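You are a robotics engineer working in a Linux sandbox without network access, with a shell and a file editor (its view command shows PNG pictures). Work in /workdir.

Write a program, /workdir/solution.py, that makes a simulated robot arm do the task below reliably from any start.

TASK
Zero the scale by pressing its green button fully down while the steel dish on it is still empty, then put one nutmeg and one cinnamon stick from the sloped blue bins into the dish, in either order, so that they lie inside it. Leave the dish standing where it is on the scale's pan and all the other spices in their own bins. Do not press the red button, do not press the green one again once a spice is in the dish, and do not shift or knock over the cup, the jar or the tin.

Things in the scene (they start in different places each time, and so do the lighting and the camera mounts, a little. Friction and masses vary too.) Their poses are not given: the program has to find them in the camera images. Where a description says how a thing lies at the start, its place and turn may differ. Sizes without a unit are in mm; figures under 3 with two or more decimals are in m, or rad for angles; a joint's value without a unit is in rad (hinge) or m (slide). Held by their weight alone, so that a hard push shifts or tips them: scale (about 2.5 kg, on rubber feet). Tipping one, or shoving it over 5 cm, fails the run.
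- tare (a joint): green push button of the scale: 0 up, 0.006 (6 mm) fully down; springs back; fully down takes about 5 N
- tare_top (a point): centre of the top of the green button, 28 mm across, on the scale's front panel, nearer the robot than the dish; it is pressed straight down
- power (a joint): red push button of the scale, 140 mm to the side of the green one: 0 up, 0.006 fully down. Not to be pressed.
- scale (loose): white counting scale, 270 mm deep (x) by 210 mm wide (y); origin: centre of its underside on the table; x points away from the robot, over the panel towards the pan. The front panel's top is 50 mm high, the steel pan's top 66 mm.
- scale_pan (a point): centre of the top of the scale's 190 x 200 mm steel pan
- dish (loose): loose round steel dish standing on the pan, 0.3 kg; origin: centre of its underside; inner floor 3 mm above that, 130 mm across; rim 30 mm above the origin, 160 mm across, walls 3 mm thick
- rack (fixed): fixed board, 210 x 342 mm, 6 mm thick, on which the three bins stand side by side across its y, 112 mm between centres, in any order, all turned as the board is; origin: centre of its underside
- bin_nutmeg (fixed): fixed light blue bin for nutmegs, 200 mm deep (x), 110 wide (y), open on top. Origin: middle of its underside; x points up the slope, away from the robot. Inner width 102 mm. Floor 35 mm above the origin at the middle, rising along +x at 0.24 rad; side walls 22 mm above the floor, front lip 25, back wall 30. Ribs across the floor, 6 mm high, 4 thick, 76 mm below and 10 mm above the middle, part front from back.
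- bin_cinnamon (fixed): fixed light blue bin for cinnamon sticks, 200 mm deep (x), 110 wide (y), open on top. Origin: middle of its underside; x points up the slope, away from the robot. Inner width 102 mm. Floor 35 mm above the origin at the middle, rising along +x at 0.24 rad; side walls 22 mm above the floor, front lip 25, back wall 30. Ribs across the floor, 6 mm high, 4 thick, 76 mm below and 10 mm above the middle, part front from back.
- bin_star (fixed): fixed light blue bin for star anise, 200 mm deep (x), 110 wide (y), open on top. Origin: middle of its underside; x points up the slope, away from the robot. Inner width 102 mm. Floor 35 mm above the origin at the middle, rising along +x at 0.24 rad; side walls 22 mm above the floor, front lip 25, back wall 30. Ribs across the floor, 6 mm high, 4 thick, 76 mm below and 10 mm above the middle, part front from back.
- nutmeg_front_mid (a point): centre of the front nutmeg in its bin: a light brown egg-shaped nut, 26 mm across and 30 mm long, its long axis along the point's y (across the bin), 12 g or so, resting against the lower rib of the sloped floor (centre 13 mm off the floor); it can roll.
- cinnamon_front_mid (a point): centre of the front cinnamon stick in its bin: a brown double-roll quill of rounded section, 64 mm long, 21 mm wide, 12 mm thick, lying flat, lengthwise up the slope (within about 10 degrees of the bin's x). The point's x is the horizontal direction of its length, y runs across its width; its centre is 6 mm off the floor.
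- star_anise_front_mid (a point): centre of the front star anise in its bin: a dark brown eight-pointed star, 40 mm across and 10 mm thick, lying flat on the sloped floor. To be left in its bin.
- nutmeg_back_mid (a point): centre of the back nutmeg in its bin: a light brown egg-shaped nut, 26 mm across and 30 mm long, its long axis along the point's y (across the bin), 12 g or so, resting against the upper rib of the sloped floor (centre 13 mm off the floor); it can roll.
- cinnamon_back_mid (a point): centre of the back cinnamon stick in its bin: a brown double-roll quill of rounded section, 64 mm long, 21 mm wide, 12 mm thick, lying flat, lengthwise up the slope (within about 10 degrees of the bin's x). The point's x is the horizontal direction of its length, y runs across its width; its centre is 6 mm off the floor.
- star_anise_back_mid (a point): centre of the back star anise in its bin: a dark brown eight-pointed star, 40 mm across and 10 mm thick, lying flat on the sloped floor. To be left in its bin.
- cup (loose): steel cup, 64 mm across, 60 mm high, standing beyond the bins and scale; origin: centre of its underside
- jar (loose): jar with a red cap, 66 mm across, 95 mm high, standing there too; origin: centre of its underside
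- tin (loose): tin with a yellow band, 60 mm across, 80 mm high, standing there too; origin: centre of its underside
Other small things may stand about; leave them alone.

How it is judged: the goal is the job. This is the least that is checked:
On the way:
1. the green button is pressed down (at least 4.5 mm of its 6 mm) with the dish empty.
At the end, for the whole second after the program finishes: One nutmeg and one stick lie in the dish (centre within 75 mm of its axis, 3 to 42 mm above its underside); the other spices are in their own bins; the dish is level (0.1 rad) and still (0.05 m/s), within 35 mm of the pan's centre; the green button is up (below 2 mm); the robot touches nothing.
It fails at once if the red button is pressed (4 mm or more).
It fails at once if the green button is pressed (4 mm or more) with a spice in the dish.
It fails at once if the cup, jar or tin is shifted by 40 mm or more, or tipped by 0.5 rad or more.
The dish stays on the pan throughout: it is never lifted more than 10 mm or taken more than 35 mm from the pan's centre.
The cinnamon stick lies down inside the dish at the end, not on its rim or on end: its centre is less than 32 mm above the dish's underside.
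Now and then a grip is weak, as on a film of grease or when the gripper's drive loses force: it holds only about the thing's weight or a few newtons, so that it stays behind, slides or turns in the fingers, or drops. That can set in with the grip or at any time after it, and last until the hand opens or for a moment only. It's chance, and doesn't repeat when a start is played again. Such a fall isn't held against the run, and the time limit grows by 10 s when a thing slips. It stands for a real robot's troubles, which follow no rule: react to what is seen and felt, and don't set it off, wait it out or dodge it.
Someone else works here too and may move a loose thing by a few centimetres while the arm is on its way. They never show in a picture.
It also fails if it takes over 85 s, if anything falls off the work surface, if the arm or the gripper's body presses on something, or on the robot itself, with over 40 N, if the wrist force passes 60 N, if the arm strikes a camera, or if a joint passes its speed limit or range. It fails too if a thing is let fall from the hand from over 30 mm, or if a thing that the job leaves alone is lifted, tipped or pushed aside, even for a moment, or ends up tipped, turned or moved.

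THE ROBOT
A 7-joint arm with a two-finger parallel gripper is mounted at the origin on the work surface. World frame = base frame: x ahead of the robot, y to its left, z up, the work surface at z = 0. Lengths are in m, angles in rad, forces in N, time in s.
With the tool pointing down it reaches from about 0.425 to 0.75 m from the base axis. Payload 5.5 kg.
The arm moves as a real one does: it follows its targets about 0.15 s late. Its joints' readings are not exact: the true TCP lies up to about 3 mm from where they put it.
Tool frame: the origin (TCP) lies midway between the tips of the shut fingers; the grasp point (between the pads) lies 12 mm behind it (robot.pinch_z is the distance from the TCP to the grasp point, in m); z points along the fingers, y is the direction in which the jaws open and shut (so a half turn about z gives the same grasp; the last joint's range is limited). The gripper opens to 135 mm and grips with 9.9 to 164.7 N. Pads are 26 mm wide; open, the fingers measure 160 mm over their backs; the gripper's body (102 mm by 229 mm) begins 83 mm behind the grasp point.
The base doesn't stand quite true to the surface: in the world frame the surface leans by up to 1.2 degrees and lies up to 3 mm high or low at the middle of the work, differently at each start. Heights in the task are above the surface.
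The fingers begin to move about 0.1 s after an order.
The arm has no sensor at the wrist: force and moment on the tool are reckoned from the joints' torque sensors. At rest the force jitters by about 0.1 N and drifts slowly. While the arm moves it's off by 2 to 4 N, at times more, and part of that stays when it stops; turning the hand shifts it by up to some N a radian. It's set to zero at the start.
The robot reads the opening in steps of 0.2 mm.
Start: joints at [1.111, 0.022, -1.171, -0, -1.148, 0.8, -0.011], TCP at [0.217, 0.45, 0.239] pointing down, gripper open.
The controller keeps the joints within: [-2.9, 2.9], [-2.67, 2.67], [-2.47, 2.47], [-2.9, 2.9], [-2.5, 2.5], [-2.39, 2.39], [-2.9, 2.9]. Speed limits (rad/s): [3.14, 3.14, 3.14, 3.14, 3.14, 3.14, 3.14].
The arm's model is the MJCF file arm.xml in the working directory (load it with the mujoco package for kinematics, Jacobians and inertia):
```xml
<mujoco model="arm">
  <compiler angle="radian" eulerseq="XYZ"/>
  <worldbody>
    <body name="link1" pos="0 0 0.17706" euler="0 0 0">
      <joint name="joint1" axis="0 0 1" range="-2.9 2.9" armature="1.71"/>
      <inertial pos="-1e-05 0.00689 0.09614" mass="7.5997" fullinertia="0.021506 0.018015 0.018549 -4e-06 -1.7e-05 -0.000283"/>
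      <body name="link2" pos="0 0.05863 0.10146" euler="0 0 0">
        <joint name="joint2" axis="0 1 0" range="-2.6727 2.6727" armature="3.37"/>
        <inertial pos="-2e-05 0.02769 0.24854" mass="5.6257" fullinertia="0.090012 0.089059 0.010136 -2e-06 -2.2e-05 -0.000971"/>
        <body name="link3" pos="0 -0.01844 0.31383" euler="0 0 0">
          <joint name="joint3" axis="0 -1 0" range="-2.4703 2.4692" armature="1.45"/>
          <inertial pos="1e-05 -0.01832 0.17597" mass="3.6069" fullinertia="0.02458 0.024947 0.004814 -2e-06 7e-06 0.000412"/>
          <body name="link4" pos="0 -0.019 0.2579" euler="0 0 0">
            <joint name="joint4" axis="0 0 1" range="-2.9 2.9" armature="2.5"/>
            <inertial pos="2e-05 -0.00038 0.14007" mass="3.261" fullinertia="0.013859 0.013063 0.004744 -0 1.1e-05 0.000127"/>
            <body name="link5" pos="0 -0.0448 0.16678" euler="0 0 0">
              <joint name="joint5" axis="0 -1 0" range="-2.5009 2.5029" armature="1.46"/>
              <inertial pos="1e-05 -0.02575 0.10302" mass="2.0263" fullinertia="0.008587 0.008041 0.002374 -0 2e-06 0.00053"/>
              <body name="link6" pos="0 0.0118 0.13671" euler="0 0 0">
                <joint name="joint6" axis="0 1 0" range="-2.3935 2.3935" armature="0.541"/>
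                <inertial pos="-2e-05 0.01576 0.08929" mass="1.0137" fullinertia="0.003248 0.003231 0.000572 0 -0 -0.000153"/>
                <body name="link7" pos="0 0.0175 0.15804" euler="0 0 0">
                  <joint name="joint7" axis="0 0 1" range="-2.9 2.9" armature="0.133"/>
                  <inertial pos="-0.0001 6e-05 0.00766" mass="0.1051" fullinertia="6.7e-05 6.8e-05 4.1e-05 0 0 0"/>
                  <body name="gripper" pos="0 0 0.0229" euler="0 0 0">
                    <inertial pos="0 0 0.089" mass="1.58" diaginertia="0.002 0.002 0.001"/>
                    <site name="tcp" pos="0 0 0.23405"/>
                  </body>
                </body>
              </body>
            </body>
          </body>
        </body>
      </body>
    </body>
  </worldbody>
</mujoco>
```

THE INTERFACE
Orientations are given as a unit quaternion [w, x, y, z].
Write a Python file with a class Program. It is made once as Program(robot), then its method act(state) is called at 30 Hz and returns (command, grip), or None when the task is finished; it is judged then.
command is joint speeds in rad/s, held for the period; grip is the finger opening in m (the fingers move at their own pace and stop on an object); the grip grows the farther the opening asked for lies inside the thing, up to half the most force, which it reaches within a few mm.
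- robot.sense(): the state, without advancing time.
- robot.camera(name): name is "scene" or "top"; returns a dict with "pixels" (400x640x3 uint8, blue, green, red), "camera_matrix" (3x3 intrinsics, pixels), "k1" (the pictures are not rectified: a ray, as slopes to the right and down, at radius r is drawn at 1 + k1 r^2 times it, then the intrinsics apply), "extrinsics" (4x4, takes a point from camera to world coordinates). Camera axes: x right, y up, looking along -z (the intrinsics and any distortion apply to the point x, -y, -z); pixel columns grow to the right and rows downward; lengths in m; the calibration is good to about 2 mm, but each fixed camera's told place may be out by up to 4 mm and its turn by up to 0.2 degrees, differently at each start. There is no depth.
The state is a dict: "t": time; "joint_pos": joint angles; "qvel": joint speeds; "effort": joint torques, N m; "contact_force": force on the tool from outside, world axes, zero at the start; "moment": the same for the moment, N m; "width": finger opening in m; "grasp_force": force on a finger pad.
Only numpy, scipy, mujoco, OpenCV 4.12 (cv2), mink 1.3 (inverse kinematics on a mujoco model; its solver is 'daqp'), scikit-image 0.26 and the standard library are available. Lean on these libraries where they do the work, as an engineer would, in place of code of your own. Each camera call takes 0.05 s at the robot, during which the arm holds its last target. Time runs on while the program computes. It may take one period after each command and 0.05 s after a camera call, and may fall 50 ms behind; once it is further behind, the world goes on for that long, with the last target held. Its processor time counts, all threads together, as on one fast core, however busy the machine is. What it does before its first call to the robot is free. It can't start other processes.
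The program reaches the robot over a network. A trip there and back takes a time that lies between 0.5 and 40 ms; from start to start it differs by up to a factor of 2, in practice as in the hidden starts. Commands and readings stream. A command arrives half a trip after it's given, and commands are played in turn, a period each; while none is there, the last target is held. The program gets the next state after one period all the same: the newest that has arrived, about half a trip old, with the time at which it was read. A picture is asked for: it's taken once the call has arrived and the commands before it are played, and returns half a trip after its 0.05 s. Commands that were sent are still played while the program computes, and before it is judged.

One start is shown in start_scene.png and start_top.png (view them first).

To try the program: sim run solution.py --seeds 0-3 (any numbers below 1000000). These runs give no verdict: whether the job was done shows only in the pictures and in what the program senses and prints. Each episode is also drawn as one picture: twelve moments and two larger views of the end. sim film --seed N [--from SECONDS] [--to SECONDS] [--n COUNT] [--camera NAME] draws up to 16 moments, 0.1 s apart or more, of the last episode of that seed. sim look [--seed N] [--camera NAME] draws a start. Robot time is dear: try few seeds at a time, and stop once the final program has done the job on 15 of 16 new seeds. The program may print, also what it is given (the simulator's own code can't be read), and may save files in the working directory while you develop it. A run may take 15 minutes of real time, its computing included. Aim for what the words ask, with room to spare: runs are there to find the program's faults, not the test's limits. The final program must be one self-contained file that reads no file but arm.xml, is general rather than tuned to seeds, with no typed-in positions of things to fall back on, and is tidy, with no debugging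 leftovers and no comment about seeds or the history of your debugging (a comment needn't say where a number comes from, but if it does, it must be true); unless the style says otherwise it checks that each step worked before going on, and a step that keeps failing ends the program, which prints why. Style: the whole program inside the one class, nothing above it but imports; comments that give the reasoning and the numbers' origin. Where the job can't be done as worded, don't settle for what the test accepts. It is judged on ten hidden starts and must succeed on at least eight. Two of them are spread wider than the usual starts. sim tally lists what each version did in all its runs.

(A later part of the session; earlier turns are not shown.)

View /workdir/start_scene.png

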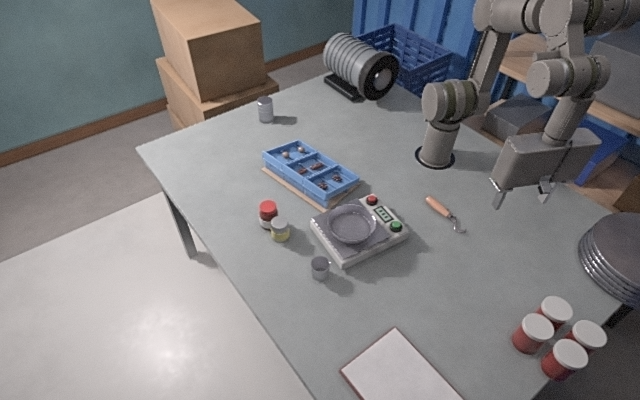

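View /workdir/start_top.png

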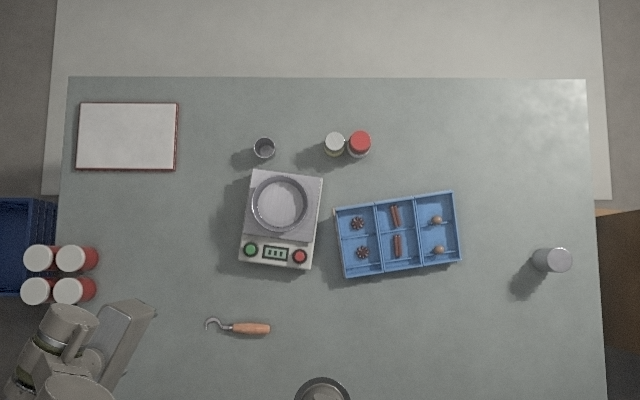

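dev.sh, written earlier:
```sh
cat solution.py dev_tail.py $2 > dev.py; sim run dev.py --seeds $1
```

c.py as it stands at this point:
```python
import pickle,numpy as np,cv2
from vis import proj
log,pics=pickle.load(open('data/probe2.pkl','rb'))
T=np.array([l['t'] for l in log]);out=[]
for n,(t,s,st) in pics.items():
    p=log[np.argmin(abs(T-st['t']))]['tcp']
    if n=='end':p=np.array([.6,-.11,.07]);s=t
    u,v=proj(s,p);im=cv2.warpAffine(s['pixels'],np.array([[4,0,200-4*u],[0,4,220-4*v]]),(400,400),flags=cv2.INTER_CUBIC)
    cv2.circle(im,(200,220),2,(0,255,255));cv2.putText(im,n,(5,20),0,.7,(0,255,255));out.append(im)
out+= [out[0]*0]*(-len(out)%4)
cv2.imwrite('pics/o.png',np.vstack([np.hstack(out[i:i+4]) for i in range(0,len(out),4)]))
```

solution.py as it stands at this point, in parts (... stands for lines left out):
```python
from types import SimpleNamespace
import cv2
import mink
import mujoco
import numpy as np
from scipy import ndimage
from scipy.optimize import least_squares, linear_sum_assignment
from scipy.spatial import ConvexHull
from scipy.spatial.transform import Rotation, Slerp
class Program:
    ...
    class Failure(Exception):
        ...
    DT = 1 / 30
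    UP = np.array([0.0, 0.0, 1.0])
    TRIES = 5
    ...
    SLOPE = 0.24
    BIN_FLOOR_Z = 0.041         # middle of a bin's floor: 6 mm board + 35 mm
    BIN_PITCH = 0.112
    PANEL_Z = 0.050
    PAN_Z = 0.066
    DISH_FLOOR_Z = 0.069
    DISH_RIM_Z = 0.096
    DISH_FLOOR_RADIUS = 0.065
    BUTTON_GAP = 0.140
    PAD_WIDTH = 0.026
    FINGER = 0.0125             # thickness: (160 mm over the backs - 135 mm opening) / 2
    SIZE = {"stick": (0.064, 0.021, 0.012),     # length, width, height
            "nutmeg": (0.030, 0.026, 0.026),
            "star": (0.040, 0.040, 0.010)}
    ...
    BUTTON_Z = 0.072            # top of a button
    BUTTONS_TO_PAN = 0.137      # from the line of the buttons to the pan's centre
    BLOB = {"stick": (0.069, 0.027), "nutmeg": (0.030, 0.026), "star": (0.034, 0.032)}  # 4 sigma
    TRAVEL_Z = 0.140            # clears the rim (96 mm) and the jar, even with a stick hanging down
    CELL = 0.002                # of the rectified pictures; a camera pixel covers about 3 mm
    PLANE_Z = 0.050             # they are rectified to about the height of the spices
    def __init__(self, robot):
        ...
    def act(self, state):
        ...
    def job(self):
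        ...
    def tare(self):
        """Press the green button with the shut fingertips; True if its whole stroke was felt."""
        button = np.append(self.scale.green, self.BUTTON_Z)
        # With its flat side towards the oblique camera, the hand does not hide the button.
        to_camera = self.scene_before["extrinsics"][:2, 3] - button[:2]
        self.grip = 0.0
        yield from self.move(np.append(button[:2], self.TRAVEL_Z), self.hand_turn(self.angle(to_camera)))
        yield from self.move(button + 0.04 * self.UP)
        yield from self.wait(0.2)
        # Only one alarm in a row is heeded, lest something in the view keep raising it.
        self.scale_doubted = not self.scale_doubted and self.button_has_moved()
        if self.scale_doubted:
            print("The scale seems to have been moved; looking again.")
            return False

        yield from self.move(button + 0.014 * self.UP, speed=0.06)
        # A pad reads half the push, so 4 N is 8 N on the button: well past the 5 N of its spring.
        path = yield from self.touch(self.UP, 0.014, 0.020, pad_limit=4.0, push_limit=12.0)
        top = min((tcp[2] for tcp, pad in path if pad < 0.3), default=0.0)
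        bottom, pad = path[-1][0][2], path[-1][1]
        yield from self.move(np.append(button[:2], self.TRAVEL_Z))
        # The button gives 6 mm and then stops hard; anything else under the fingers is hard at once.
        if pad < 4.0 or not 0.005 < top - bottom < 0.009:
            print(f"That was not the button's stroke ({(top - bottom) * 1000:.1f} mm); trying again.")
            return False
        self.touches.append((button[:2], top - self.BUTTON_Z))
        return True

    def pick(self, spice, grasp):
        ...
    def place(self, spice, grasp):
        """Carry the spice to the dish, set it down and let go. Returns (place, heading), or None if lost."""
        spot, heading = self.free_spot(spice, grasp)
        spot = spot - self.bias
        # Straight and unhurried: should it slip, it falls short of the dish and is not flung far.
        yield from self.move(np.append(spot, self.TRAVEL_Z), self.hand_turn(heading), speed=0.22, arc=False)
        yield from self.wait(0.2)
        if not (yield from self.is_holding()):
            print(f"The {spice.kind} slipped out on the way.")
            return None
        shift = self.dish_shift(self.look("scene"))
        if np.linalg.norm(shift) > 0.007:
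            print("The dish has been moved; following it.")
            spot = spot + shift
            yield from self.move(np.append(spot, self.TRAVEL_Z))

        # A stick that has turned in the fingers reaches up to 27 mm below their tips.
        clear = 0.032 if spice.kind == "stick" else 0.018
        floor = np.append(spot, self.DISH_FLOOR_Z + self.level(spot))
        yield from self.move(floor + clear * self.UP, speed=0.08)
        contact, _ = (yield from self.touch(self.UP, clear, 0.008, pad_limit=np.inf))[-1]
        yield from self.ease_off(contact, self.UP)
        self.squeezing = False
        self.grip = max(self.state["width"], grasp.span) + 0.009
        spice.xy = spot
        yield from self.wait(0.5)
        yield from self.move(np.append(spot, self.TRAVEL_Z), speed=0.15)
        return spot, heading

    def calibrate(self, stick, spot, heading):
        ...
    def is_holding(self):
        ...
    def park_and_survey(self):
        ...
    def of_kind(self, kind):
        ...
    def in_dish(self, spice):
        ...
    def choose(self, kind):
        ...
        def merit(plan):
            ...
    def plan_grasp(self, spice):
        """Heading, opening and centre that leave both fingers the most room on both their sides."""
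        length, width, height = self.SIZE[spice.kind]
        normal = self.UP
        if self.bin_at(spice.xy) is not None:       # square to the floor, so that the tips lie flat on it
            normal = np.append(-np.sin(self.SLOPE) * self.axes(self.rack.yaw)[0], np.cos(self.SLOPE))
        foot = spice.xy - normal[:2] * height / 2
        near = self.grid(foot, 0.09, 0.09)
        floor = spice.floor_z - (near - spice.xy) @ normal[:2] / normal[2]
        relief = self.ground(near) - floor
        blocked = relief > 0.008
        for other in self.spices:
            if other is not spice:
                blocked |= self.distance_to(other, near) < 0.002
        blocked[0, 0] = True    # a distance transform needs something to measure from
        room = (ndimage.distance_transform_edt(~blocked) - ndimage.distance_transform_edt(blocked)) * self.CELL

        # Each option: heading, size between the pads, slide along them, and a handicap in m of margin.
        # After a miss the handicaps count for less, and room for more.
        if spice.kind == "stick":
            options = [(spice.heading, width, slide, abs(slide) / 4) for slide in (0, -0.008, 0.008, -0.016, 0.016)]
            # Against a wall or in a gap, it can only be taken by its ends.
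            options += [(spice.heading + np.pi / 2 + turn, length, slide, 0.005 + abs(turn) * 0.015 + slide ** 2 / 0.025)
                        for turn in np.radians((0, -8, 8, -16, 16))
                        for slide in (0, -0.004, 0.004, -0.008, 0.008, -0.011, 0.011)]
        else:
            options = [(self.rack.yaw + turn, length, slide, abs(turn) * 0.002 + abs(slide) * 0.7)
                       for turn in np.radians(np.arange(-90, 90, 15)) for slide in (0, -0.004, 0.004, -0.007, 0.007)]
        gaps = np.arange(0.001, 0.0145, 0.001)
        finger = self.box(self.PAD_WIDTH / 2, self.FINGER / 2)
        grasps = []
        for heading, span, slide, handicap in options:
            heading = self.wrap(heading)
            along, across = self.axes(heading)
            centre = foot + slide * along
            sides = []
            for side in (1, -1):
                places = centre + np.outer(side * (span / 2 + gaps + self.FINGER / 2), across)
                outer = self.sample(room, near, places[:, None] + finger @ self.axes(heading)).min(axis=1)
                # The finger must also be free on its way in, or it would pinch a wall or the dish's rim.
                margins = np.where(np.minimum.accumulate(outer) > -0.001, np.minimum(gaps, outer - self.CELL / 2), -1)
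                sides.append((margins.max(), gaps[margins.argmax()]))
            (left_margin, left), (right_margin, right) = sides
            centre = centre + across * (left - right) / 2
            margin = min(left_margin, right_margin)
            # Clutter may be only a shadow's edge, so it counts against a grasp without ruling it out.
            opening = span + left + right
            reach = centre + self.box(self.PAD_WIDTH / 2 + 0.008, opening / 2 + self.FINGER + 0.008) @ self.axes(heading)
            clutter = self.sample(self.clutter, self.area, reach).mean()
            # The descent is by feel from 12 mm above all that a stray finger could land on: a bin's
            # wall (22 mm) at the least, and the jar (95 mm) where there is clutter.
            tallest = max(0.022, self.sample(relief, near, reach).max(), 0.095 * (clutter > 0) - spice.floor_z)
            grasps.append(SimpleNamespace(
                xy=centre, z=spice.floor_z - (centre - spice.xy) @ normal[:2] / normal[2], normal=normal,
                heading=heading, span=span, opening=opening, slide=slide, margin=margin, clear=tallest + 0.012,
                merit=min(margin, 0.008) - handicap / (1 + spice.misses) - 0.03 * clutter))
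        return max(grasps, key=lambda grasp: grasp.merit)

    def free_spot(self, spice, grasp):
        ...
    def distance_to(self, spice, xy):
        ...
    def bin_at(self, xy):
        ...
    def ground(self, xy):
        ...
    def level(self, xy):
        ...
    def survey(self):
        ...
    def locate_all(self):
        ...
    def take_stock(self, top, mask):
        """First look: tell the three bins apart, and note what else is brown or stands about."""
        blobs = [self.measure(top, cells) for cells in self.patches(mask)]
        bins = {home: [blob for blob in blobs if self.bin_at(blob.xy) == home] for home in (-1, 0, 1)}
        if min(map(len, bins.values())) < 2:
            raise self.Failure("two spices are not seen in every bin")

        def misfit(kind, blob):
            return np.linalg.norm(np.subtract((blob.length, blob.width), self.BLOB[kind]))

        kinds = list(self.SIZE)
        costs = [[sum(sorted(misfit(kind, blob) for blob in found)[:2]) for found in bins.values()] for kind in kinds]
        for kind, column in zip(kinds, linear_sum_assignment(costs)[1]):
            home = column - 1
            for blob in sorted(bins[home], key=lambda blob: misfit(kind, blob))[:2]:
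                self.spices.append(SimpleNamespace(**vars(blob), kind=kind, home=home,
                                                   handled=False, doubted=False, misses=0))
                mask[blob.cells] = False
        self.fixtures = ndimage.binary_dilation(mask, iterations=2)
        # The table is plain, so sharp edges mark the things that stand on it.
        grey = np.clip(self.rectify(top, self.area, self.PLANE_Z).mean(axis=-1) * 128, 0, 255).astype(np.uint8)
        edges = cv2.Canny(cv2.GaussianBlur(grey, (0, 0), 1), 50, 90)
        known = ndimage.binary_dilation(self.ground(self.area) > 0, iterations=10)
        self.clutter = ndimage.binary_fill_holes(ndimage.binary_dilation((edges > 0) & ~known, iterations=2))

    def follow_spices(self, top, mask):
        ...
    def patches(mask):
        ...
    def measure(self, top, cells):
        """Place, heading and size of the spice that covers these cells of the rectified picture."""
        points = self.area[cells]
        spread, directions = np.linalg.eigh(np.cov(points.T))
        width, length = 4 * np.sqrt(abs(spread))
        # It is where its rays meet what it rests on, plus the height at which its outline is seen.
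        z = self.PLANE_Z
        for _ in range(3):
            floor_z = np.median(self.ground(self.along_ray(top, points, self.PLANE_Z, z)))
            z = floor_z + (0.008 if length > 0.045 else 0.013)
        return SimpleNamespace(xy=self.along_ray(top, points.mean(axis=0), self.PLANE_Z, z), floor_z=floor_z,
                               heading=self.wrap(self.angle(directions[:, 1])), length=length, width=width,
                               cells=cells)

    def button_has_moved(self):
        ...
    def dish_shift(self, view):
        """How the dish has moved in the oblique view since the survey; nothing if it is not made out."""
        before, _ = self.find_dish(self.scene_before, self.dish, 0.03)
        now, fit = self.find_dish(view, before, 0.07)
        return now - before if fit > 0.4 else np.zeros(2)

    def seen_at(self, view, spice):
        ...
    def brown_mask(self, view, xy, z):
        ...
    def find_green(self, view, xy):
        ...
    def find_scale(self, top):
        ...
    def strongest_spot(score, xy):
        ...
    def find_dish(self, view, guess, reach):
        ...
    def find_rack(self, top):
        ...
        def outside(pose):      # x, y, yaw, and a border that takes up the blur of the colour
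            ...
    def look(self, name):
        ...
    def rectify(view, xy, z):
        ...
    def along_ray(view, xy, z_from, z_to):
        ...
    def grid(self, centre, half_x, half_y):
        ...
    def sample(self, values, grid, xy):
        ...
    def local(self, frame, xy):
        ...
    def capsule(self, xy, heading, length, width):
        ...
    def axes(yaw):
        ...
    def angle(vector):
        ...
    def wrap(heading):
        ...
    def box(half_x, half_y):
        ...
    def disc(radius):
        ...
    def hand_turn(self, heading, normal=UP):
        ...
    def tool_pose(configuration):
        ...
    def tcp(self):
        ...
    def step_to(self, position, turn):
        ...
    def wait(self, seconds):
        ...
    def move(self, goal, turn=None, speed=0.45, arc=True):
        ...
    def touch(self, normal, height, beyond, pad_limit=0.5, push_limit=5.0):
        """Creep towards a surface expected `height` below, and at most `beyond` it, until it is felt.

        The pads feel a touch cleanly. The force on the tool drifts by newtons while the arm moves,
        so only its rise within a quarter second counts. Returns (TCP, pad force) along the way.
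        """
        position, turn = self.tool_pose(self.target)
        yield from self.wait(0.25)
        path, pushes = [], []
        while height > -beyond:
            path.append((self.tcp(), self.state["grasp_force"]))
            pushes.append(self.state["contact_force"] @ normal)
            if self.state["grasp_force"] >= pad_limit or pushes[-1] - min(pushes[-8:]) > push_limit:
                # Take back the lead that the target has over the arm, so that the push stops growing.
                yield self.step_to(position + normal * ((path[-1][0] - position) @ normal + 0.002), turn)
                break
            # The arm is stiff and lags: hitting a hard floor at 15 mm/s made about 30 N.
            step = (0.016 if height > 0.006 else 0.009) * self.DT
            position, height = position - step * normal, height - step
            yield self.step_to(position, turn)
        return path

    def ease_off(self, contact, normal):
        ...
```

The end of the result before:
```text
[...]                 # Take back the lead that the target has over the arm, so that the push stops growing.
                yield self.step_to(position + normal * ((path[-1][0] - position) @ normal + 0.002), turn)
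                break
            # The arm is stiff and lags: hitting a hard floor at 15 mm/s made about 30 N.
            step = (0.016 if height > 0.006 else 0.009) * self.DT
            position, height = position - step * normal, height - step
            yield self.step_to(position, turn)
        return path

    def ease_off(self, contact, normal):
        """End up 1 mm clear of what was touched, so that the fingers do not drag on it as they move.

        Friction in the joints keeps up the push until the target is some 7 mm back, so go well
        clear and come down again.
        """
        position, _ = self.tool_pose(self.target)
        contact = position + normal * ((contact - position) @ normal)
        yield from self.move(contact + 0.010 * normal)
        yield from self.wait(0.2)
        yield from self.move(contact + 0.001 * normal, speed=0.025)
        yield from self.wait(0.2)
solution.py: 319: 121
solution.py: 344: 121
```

```bash
cd /workdir; python - <<'E'
s=open('solution.py').read()
def rep(a,b):
    global s
    assert s.count(a)==1,a
    s=s.replace(a,b)
a=s.index("        spot, heading = self.free_spot(spice, grasp)");b=s.index("        yield from self.ease_off(contact, self.UP)")
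s=s[:a]+'''        planned, heading = self.free_spot(spice, grasp)
        spot = planned - self.bias
        # Straight and unhurried, so that a spice that slips is not flung far.
        yield from self.move(np.append(spot, self.TRAVEL_Z), self.hand_turn(heading), speed=0.22, arc=False)
        for second_try in (False, True):
            yield from self.wait(0.2)
            if not (yield from self.is_holding()):
                print(f"The {spice.kind} slipped out on the way.")
                return None
            shift = self.dish_shift(self.look("scene"))
            if np.linalg.norm(shift) > 0.007:
                print("The dish has been moved; following it.")
                spot = planned - self.bias + shift
                yield from self.move(np.append(spot, self.TRAVEL_Z))
            # Feel the way from above the rim, which stands 27 mm over the dish's floor.
            floor = np.append(spot, self.DISH_FLOOR_Z + self.level(spot))
            yield from self.move(floor + 0.035 * self.UP, speed=0.08)
            contact, _ = (yield from self.touch(self.UP, 0.035, 0.010, pad_limit=np.inf))[-1]
            # An early touch may be the rim of a dish moved just now. If it recurs with the dish in
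            # its place, it is the end of a stick that has turned in the fingers.
            if contact[2] - floor[2] < 0.018 or second_try:
                break
            print(f"The {spice.kind} touched down early; checking the dish again.")
            yield from self.move(np.append(spot, self.TRAVEL_Z), speed=0.15)
'''+s[b:]
rep('''        before, _ = self.find_dish(self.scene_before, self.dish, 0.03)
''','''        before, clear_fit = self.find_dish(self.scene_before, self.dish, 0.03)
''')
rep("        return now - before if fit > 0.4 else np.zeros(2)","        # Partly hidden by the hand above it, the dish keeps about two thirds of its fit or more.\n        return now - before if fit > max(0.45, 0.55 * clear_fit) else np.zeros(2)")
rep("button + 0.014 * self.UP","button + 0.017 * self.UP")
rep("self.touch(self.UP, 0.014, 0.020,","self.touch(self.UP, 0.017, 0.024,")
rep("# The arm is stiff and lags: hitting a hard floor at 15 mm/s made about 30 N.","# The arm is stiff and lags, so a hard floor gets about 2 N for each mm/s: slow down near it.")
rep('''            options += [(spice.heading + np.pi / 2 + turn, length, slide, 0.005 + abs(turn) * 0.015 + slide ** 2 / 0.025)
''','''            options += [(spice.heading + np.pi / 2 + turn, length, slide, 0.005 + 0.015 * abs(turn) + 40 * slide ** 2)
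''')
rep('''            reach = centre + self.box(self.PAD_WIDTH / 2 + 0.008, opening / 2 + self.FINGER + 0.008) @ self.axes(heading)
''','''            spread = self.box(self.PAD_WIDTH / 2 + 0.008, opening / 2 + self.FINGER + 0.008)
            reach = centre + spread @ self.axes(heading)
''')
rep('''length=length, width=width,
                               cells=cells)''','''length=length, width=width)''')
rep('''        blobs = [self.measure(top, cells) for cells in self.patches(mask)]
''','''        blobs = [self.measure(top, cells) for cells in self.patches(mask)]
''')
s=s.replace("length=length, width=width)","length=length, width=width,\n                               cells=cells)")
open('solution.py','w').write(s)
E
sed -n 288,400p solution.py; md5sum solution.py; sim run solution.py --seeds 1000-1007
```

```text
        options = [s for s in self.of_kind(kind) if self.bin_at(s.xy) != s.home] or self.of_kind(kind)
        plans = [(spice, self.plan_grasp(spice)) for spice in options if 0.33 < np.linalg.norm(spice.xy) < 0.83]
        plans = [(spice, grasp) for spice, grasp in plans if grasp.margin > -0.002]
        if not plans:
            raise self.Failure(f"the {kind} lies where the fingers cannot get at it")

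        # Keep to one that has been handled already. Else prefer the front one: should it slip, it
        # cannot roll down onto the other.
        def merit(plan):
            spice, grasp = plan
            return grasp.margin + 0.1 * spice.handled - 0.05 * self.local(self.rack, spice.xy)[0]

        return max(plans, key=merit)

    def plan_grasp(self, spice):
        """Heading, opening and centre that leave both fingers the most room on both their sides."""
        length, width, height = self.SIZE[spice.kind]
        normal = self.UP
        if self.bin_at(spice.xy) is not None:       # square to the floor, so that the tips lie flat on it
            normal = np.append(-np.sin(self.SLOPE) * self.axes(self.rack.yaw)[0], np.cos(self.SLOPE))
        foot = spice.xy - normal[:2] * height / 2
        near = self.grid(foot, 0.09, 0.09)
        floor = spice.floor_z - (near - spice.xy) @ normal[:2] / normal[2]
        relief = self.ground(near) - floor
        blocked = relief > 0.008
        for other in self.spices:
            if other is not spice:
                blocked |= self.distance_to(other, near) < 0.002
        blocked[0, 0] = True    # a distance transform needs something to measure from
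        room = (ndimage.distance_transform_edt(~blocked) - ndimage.distance_transform_edt(blocked)) * self.CELL

        # Each option: heading, size between the pads, slide along them, and a handicap in m of margin.
        # After a miss the handicaps count for less, and room for more.
        if spice.kind == "stick":
            options = [(spice.heading, width, slide, abs(slide) / 4) for slide in (0, -0.008, 0.008, -0.016, 0.016)]
            # Against a wall or in a gap, it can only be taken by its ends.
            options += [(spice.heading + np.pi / 2 + turn, length, slide, 0.005 + 0.015 * abs(turn) + 40 * slide ** 2)
                        for turn in np.radians((0, -8, 8, -16, 16))
                        for slide in (0, -0.004, 0.004, -0.008, 0.008, -0.011, 0.011)]
        else:
            options = [(self.rack.yaw + turn, length, slide, abs(turn) * 0.002 + abs(slide) * 0.7)
                       for turn in np.radians(np.arange(-90, 90, 15)) for slide in (0, -0.004, 0.004, -0.007, 0.007)]
        gaps = np.arange(0.001, 0.0145, 0.001)
        finger = self.box(self.PAD_WIDTH / 2, self.FINGER / 2)
        grasps = []
        for heading, span, slide, handicap in options:
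            heading = self.wrap(heading)
            along, across = self.axes(heading)
            centre = foot + slide * along
            sides = []
            for side in (1, -1):
                places = centre + np.outer(side * (span / 2 + gaps + self.FINGER / 2), across)
                outer = self.sample(room, near, places[:, None] + finger @ self.axes(heading)).min(axis=1)
                # The finger must also be free on its way in, or it would pinch a wall or the dish's rim.
                margins = np.where(np.minimum.accumulate(outer) > -0.001, np.minimum(gaps, outer - self.CELL / 2), -1)
                sides.append((margins.max(), gaps[margins.argmax()]))
            (left_margin, left), (right_margin, right) = sides
            centre = centre + across * (left - right) / 2
            margin = min(left_margin, right_margin)
            # Clutter may be only a shadow's edge, so it counts against a grasp without ruling it out.
            opening = span + left + right
            spread = self.box(self.PAD_WIDTH / 2 + 0.008, opening / 2 + self.FINGER + 0.008)
            reach = centre + spread @ self.axes(heading)
            clutter = self.sample(self.clutter, self.area, reach).mean()
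            # The descent is by feel from 12 mm above all that a stray finger could land on: a bin's
            # wall (22 mm) at the least, and the jar (95 mm) where there is clutter.
            tallest = max(0.022, self.sample(relief, near, reach).max(), 0.095 * (clutter > 0) - spice.floor_z)
            grasps.append(SimpleNamespace(
                xy=centre, z=spice.floor_z - (centre - spice.xy) @ normal[:2] / normal[2], normal=normal,
                heading=heading, span=span, opening=opening, slide=slide, margin=margin, clear=tallest + 0.012,
                merit=min(margin, 0.008) - handicap / (1 + spice.misses) - 0.03 * clutter))
        return max(grasps, key=lambda grasp: grasp.merit)

    def free_spot(self, spice, grasp):
        """Place and heading in the dish that keep spice and fingers off its wall and its contents."""
        length, width, _ = self.SIZE[spice.kind]
        outline = np.vstack([
            self.box(self.PAD_WIDTH / 2, grasp.span / 2 + 0.005 + self.FINGER),
            self.box((length if grasp.span < length else width) / 2, grasp.span / 2) - (grasp.slide, 0)])
        others = [other for other in self.spices if other is not spice and self.in_dish(other)]
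        offsets = self.grid((0, 0), 0.044, 0.044)[::2, ::2].reshape(-1, 2)
        choices = []
        for heading in np.radians(np.arange(-90, 91, 15)):
            points = offsets[:, None] + outline @ self.axes(heading)
            room = self.DISH_FLOOR_RADIUS - np.linalg.norm(points, axis=-1)
            for other in others:
                room = np.minimum(room, self.distance_to(other, points + self.dish))
            # 12 mm covers the errors. Beyond that, turn little, and leave room for the second spice.
            merit = np.minimum(room.min(axis=1), 0.012 if not others else 0.02) - 0.001 * abs(heading - grasp.heading)
            if not others:
                merit += 0.05 * abs(offsets @ self.axes(heading)[1])
            choices.append((merit.max(), self.dish + offsets[merit.argmax()], heading))
        return max(choices, key=lambda choice: choice[0])[1:]

    def distance_to(self, spice, xy):
        return self.capsule(xy - spice.xy, spice.heading, *self.SIZE[spice.kind][:2])

    def bin_at(self, xy):
        u, v = self.local(self.rack, xy)
        return round(v / self.BIN_PITCH) if abs(u) < 0.1 and abs(v) < 0.167 else None

    def ground(self, xy):
        """Nominal height of the table, bins, scale and dish at the given points."""
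        u, v = self.local(self.rack, xy)
        wall = (abs(u) > 0.093) | (abs(v - np.round(v / self.BIN_PITCH) * self.BIN_PITCH) > 0.051)
        bins = self.BIN_FLOOR_Z + u * np.tan(self.SLOPE) + 0.022 * wall
        z = np.where((abs(u) < 0.105) & (abs(v) < 0.169), bins, 0.0)
        u, v = self.local(self.scale, xy)       # from the pan's centre
        z = np.where((abs(u + 0.037) < 0.135) & (abs(v) < 0.105), self.PANEL_Z, z)
        z = np.where((abs(u) < 0.095) & (abs(v) < 0.1), self.PAN_Z, z)
        z = np.where(np.hypot(u + self.BUTTONS_TO_PAN, abs(v) - self.BUTTON_GAP / 2) < 0.02, self.BUTTON_Z, z)
        radius = np.linalg.norm(xy - self.dish, axis=-1)
        dish = np.interp(radius, (self.DISH_FLOOR_RADIUS, 0.077), (self.DISH_FLOOR_Z, self.DISH_RIM_Z))
92f3a6c6d51c8c381ad7d72523979f3f  solution.py
seed 1000: ran (44.58 s, 0.63 s of it while the program computed)
  peaks (forces smoothed over 0.04 s; joint_speed as a share of its limit): {'wrist_N': 16.37, 'joint_speed': 0.71}
  printed:
    Done at 42.6 s: scale zeroed, stick and nutmeg seen in the dish.
seed 1001: ran (44.0 s, 0.7 s of it while the program computed)
  peaks (forces smoothed over 0.04 s; joint_speed as a share of its limit): {'wrist_N': 17.2, 'joint_speed': 0.76}
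  printed:
    Done at 42.1 s: scale zeroed, stick and nutmeg seen in the dish.
seed 1002: ran (42.88 s, 0.65 s of it while the program computed)
  peaks (forces smoothed over 0.04 s; joint_speed as a share of its limit): {'wrist_N': 22.75, 'joint_speed': 0.72}
  printed:
    Done at 40.9 s: scale zeroed, stick and nutmeg seen in the dish.
seed 1003: ran (46.45 s, 0.62 s of it while the program computed)
  peaks (forces smoothed over 0.04 s; joint_speed as a share of its limit): {'wrist_N': 18.92, 'joint_speed': 0.76}
  printed:
    Done at 44.6 s: scale zeroed, stick and nutmeg seen in the dish.
seed 1004: ran (43.88 s, 0.67 s of it while the program computed)
  peaks (forces smoothed over 0.04 s; joint_speed as a share of its limit): {'wrist_N': 16.48, 'joint_speed': 0.76}
  printed:
    Done at 41.9 s: scale zeroed, stick and nutmeg seen in the dish.
seed 1005: ran (45.23 s, 0.64 s of it while the program computed)
  peaks (forces smoothed over 0.04 s; joint_speed as a share of its limit): {'wrist_N': 19.94, 'joint_speed': 0.76}
  printed:
    Done at 43.3 s: scale zeroed, stick and nutmeg seen in the dish.
seed 1006: ran (53.1 s, 0.94 s of it while the program computed)
  peaks (forces smoothed over 0.04 s; joint_speed as a share of its limit): {'wrist_N': 20.26, 'joint_speed': 0.7}
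  printed:
    The stick slipped out as it was lifted.
    Done at 51.1 s: scale zeroed, stick and nutmeg seen in the dish.
seed 1007: ran (43.68 s, 0.79 s of it while the program computed)
  peaks (forces smoothed over 0.04 s; joint_speed as a share of its limit): {'wrist_N': 16.82, 'joint_speed': 0.68}
  printed:
    Done at 41.7 s: scale zeroed, stick and nutmeg seen in the dish.
seed 1000 drawn, picture: /workdir/pics/film_53_1000.png
seed 1001 drawn, picture: /workdir/pics/film_53_1001.png
seed 1002 drawn, picture: /workdir/pics/film_53_1002.png
seed 1003 drawn, picture: /workdir/pics/film_53_1003.png
seed 1004 drawn, picture: /workdir/pics/film_53_1004.png
seed 1005 drawn, picture: /workdir/pics/film_53_1005.png
seed 1006 drawn, picture: /workdir/pics/film_53_1006.png
seed 1007 drawn, picture: /workdir/pics/film_53_1007.png
8 run
```

```bash
cd /workdir; sim run solution.py --seeds 1008-1015 | grep -v drawn; python - <<'E'
import cv2,glob,numpy as np
o=[]
for s in range(1000,1016):
    im=cv2.imread(sorted(glob.glob(f'pics/film_*_{s}.png'))[-1])[675:,:600][110:350,90:510]
    im=cv2.resize(im,None,fx=1.15,fy=1.15,interpolation=cv2.INTER_CUBIC);cv2.putText(im,str(s),(3,15),0,.5,(0,255,255));o.append(im)
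cv2.imwrite('pics/o.png',np.vstack([np.hstack(o[i:i+4]) for i in range(0,16,4)]))
E
sim tally
```

View /workdir/pics/o.png

```text
seed 1008: ran (43.6 s, 0.68 s of it while the program computed)
  peaks (forces smoothed over 0.04 s; joint_speed as a share of its limit): {'wrist_N': 19.14, 'joint_speed': 0.73}
  printed:
    Done at 41.7 s: scale zeroed, stick and nutmeg seen in the dish.
seed 1009: ran (46.88 s, 0.62 s of it while the program computed)
  peaks (forces smoothed over 0.04 s; joint_speed as a share of its limit): {'wrist_N': 17.88, 'joint_speed': 0.76}
  printed:
    Done at 45.0 s: scale zeroed, stick and nutmeg seen in the dish.
seed 1010: ran (44.03 s, 0.6 s of it while the program computed)
  peaks (forces smoothed over 0.04 s; joint_speed as a share of its limit): {'wrist_N': 18.97, 'joint_speed': 0.65}
  printed:
    Done at 42.1 s: scale zeroed, stick and nutmeg seen in the dish.
seed 1011: ran (42.48 s, 0.66 s of it while the program computed)
  peaks (forces smoothed over 0.04 s; joint_speed as a share of its limit): {'wrist_N': 23.98, 'joint_speed': 0.61}
  printed:
    Done at 40.5 s: scale zeroed, stick and nutmeg seen in the dish.
seed 1012: ran (43.07 s, 0.68 s of it while the program computed)
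  peaks (forces smoothed over 0.04 s; joint_speed as a share of its limit): {'wrist_N': 19.97, 'joint_speed': 0.76}
  printed:
    Done at 41.2 s: scale zeroed, stick and nutmeg seen in the dish.
seed 1013: ran (44.42 s, 0.7 s of it while the program computed)
  peaks (forces smoothed over 0.04 s; joint_speed as a share of its limit): {'wrist_N': 17.54, 'joint_speed': 0.76}
  printed:
    Done at 42.5 s: scale zeroed, stick and nutmeg seen in the dish.
seed 1014: ran (41.42 s, 0.62 s of it while the program computed)
  peaks (forces smoothed over 0.04 s; joint_speed as a share of its limit): {'wrist_N': 19.47, 'joint_speed': 0.59}
  printed:
    Done at 39.5 s: scale zeroed, stick and nutmeg seen in the dish.
seed 1015: ran (40.87 s, 0.66 s of it while the program computed)
  peaks (forces smoothed over 0.04 s; joint_speed as a share of its limit): {'wrist_N': 17.75, 'joint_speed': 0.53}
  printed:
    The dish has been moved; following it.
    Done at 39.0 s: scale zeroed, stick and nutmeg seen in the dish.
8 run
version 1, probe.py: 1 runs, on seeds 0; peak wrist force 0 N, highest fall 0 mm, largest shift of a thing to be left alone 0 mm
version 2, probe.py: 11 runs, on seeds 1-11; peak wrist force 0 N, highest fall 0 mm, largest shift of a thing to be left alone 0 mm
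version 3, probe2.py: 1 runs, on seeds 0; peak wrist force 29 N, highest fall 0 mm, largest shift of a thing to be left alone 0 mm
version 4, dev.py: 4 runs, on seeds 1-4; peak wrist force 53 N, highest fall 0 mm, largest shift of a thing to be left alone 0 mm
version 5, dev.py: 2 runs, on seeds 1-2; peak wrist force 21 N, highest fall 0 mm, largest shift of a thing to be left alone 0 mm
version 6, dev.py: 8 runs, on seeds 3-10; peak wrist force 27 N, highest fall 1 mm, largest shift of a thing to be left alone 0 mm
version 7, dev.py: 8 runs, on seeds 11-18; peak wrist force 23 N, highest fall 102 mm, largest shift of a thing to be left alone 1 mm
version 8, dev.py: 1 runs, on seeds 19; peak wrist force 19 N, highest fall 0 mm, largest shift of a thing to be left alone 0 mm
version 9, dev.py: 2 runs, on seeds 20-21; peak wrist force 50 N, highest fall 0 mm, largest shift of a thing to be left alone 0 mm
version 10, dev.py: 1 runs, on seeds 21; peak wrist force 17 N, highest fall 0 mm, largest shift of a thing to be left alone 0 mm
version 11, dev.py: 6 runs, on seeds 22-27; peak wrist force 20 N, highest fall 103 mm, largest shift of a thing to be left alone 0 mm
version 12, solution.py as it stands: 16 runs, on seeds 1000-1015; peak wrist force 24 N, highest fall 0 mm, largest shift of a thing to be left alone 0 mm
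```

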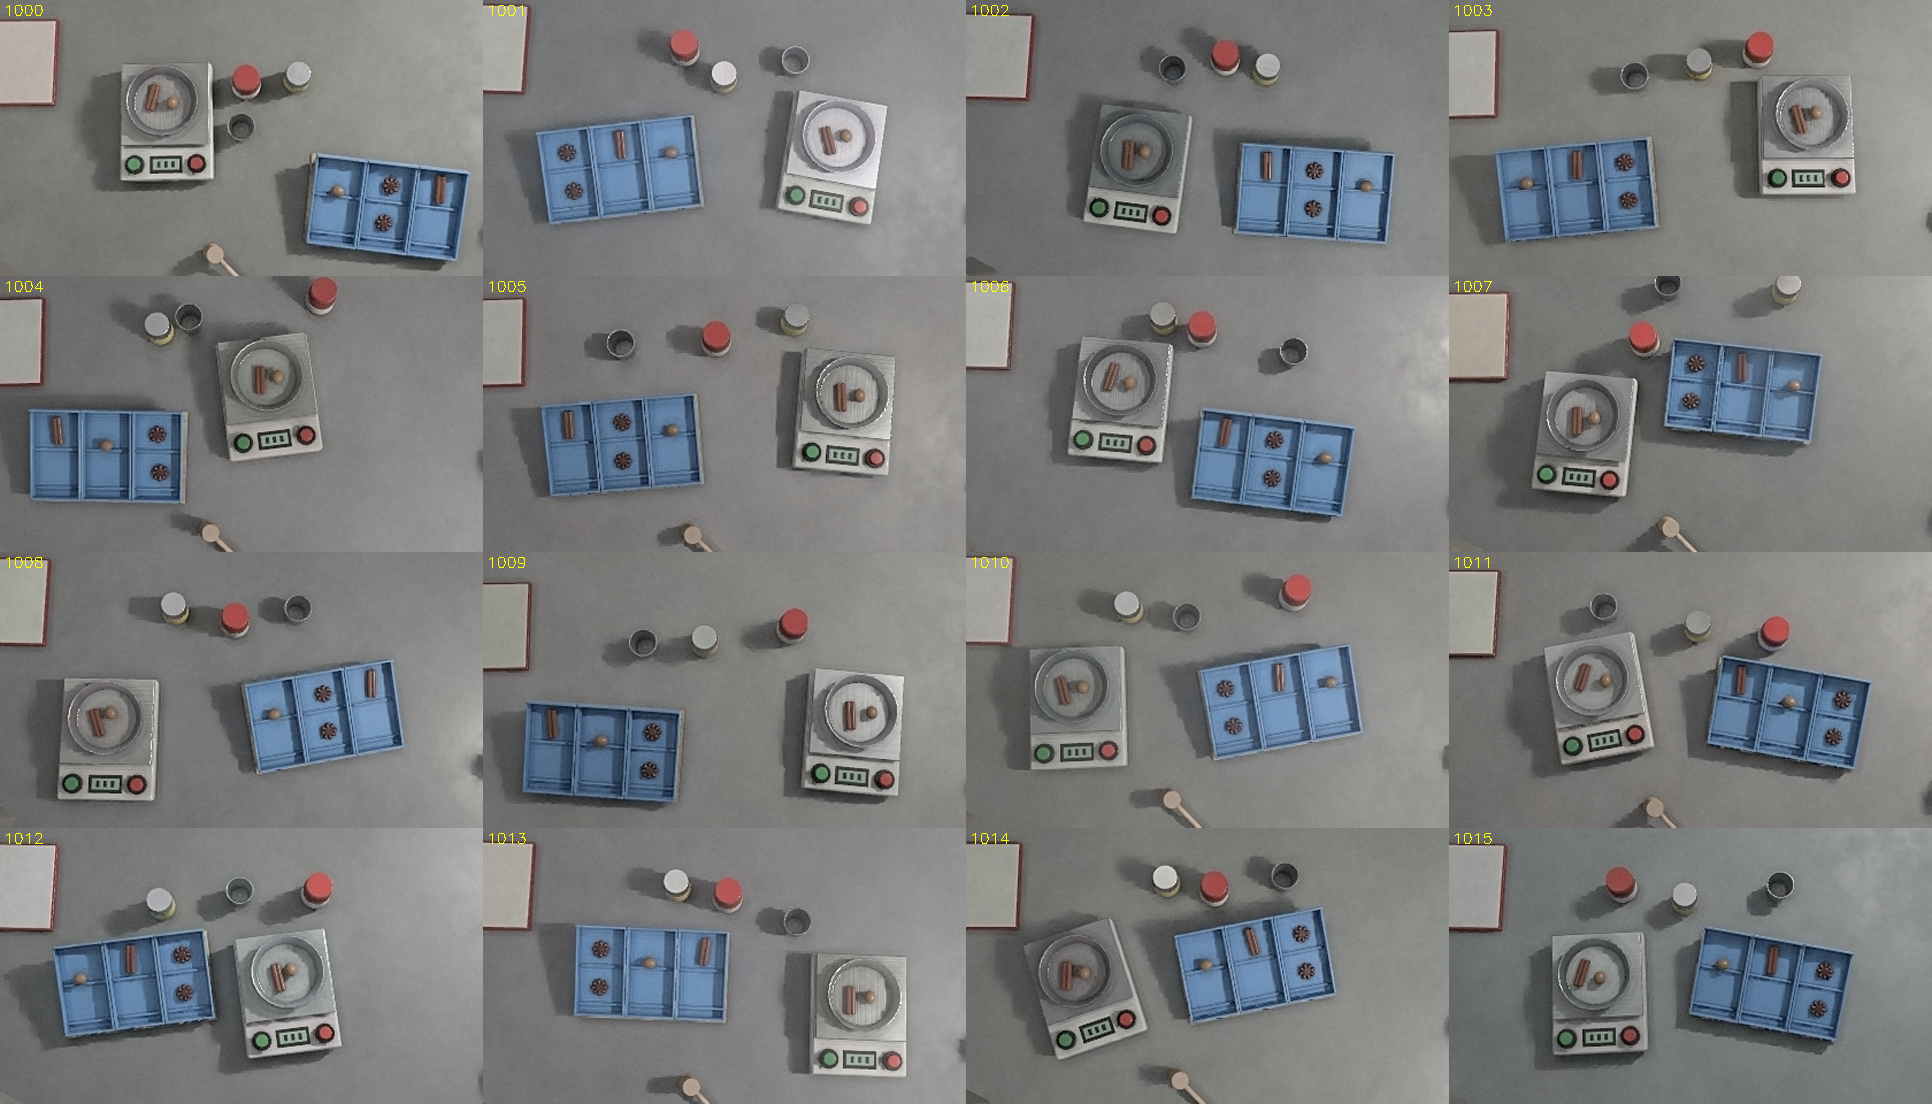

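```bash
cd /workdir; f=$(sim look --seed 1015 --camera top | awk '{print $2}'); python - $f <<'E'
import cv2,glob,sys,numpy as np
a=cv2.imread(sys.argv[1]);b=cv2.imread(sorted(glob.glob('pics/film_*_1015.png'))[-1])[675:,:600]
g=lambda x:cv2.cvtColor(x,cv2.COLOR_BGR2GRAY)
o=cv2.SIFT_create();k1,d1=o.detectAndCompute(g(a),None);k2,d2=o.detectAndCompute(g(b),None)
m=[x for x,y in cv2.BFMatcher().knnMatch(d2,d1,k=2) if x.distance<.75*y.distance]
M,_=cv2.estimateAffine2D(np.float32([k2[x.queryIdx].pt for x in m]),np.float32([k1[x.trainIdx].pt for x in m]),ransacReprojThreshold=1)
b=cv2.warpAffine(b,M,(640,400))
d=np.clip(128+2*(b.astype(int)-a),0,255).astype(np.uint8)
cv2.imwrite('pics/o.png',np.hstack([cv2.resize(x[110:310,170:330],None,fx=4,fy=4,interpolation=cv2.INTER_CUBIC) for x in(a,b,d)]))
E
mkdir -p dev; mv a.py b.py c.py v.py vis.py per.py ik.py off.py lg.py diff.py seq.py noise.py replay.py looks.py looks.txt probe*.py *_tail.py f1.py f2.py dev.py dev.sh data dev/; rmdir looks; md5sum solution.py; ls
```

View /workdir/pics/o.png

```text
92f3a6c6d51c8c381ad7d72523979f3f  solution.py
arm.xml
dev
pics
solution.py
start_scene.png
start_top.png
```

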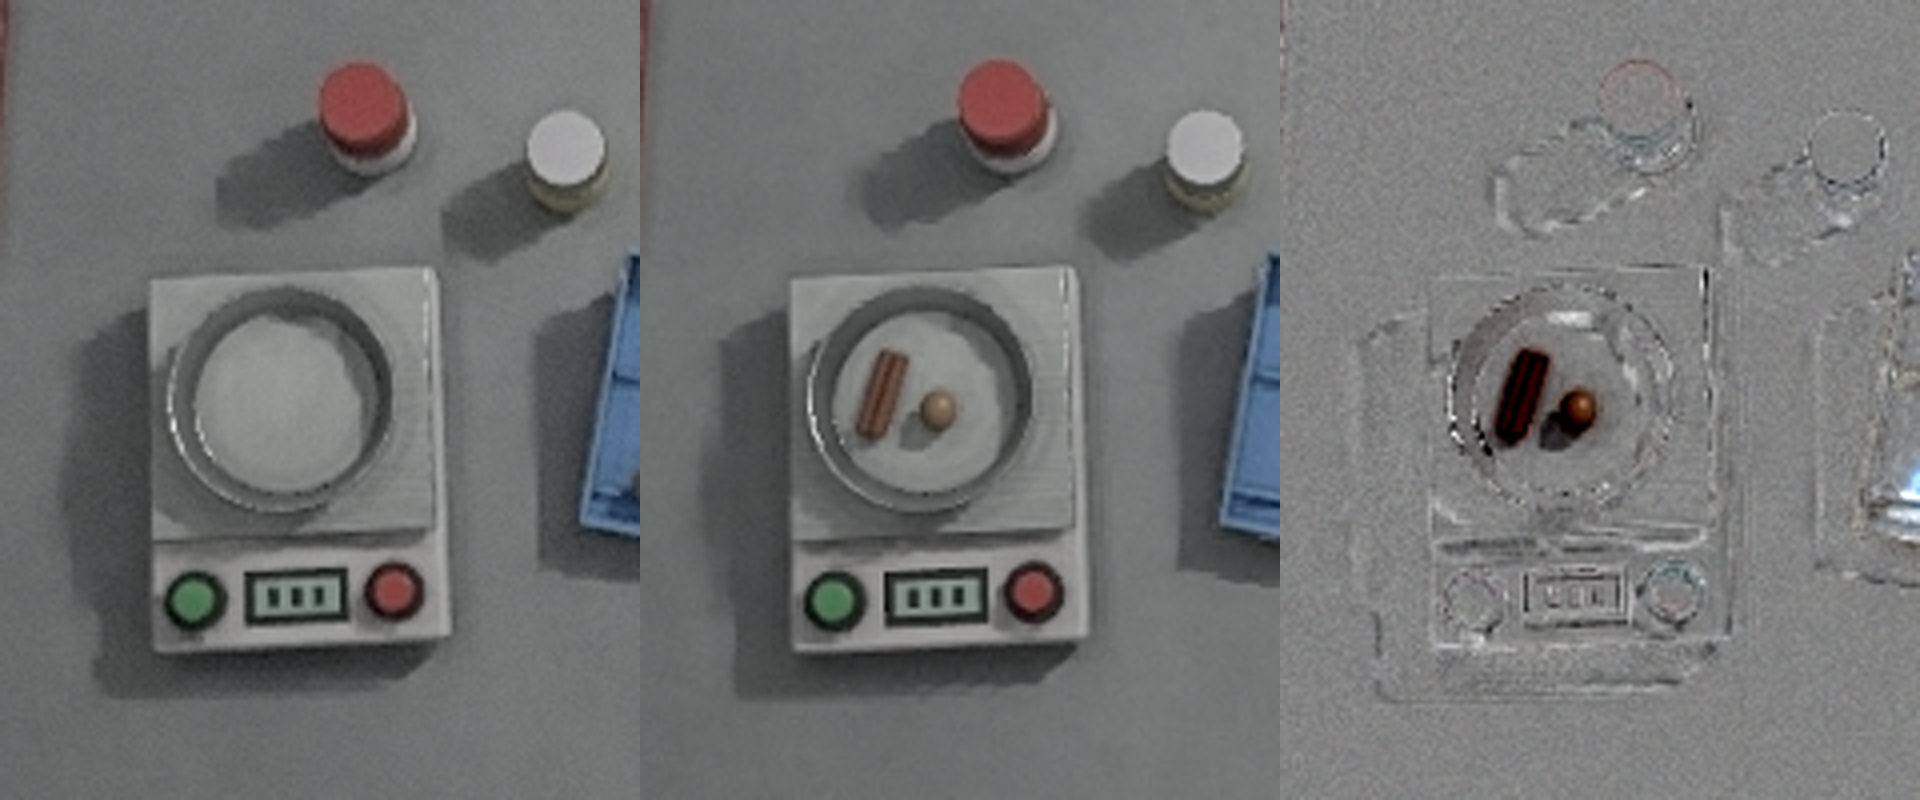

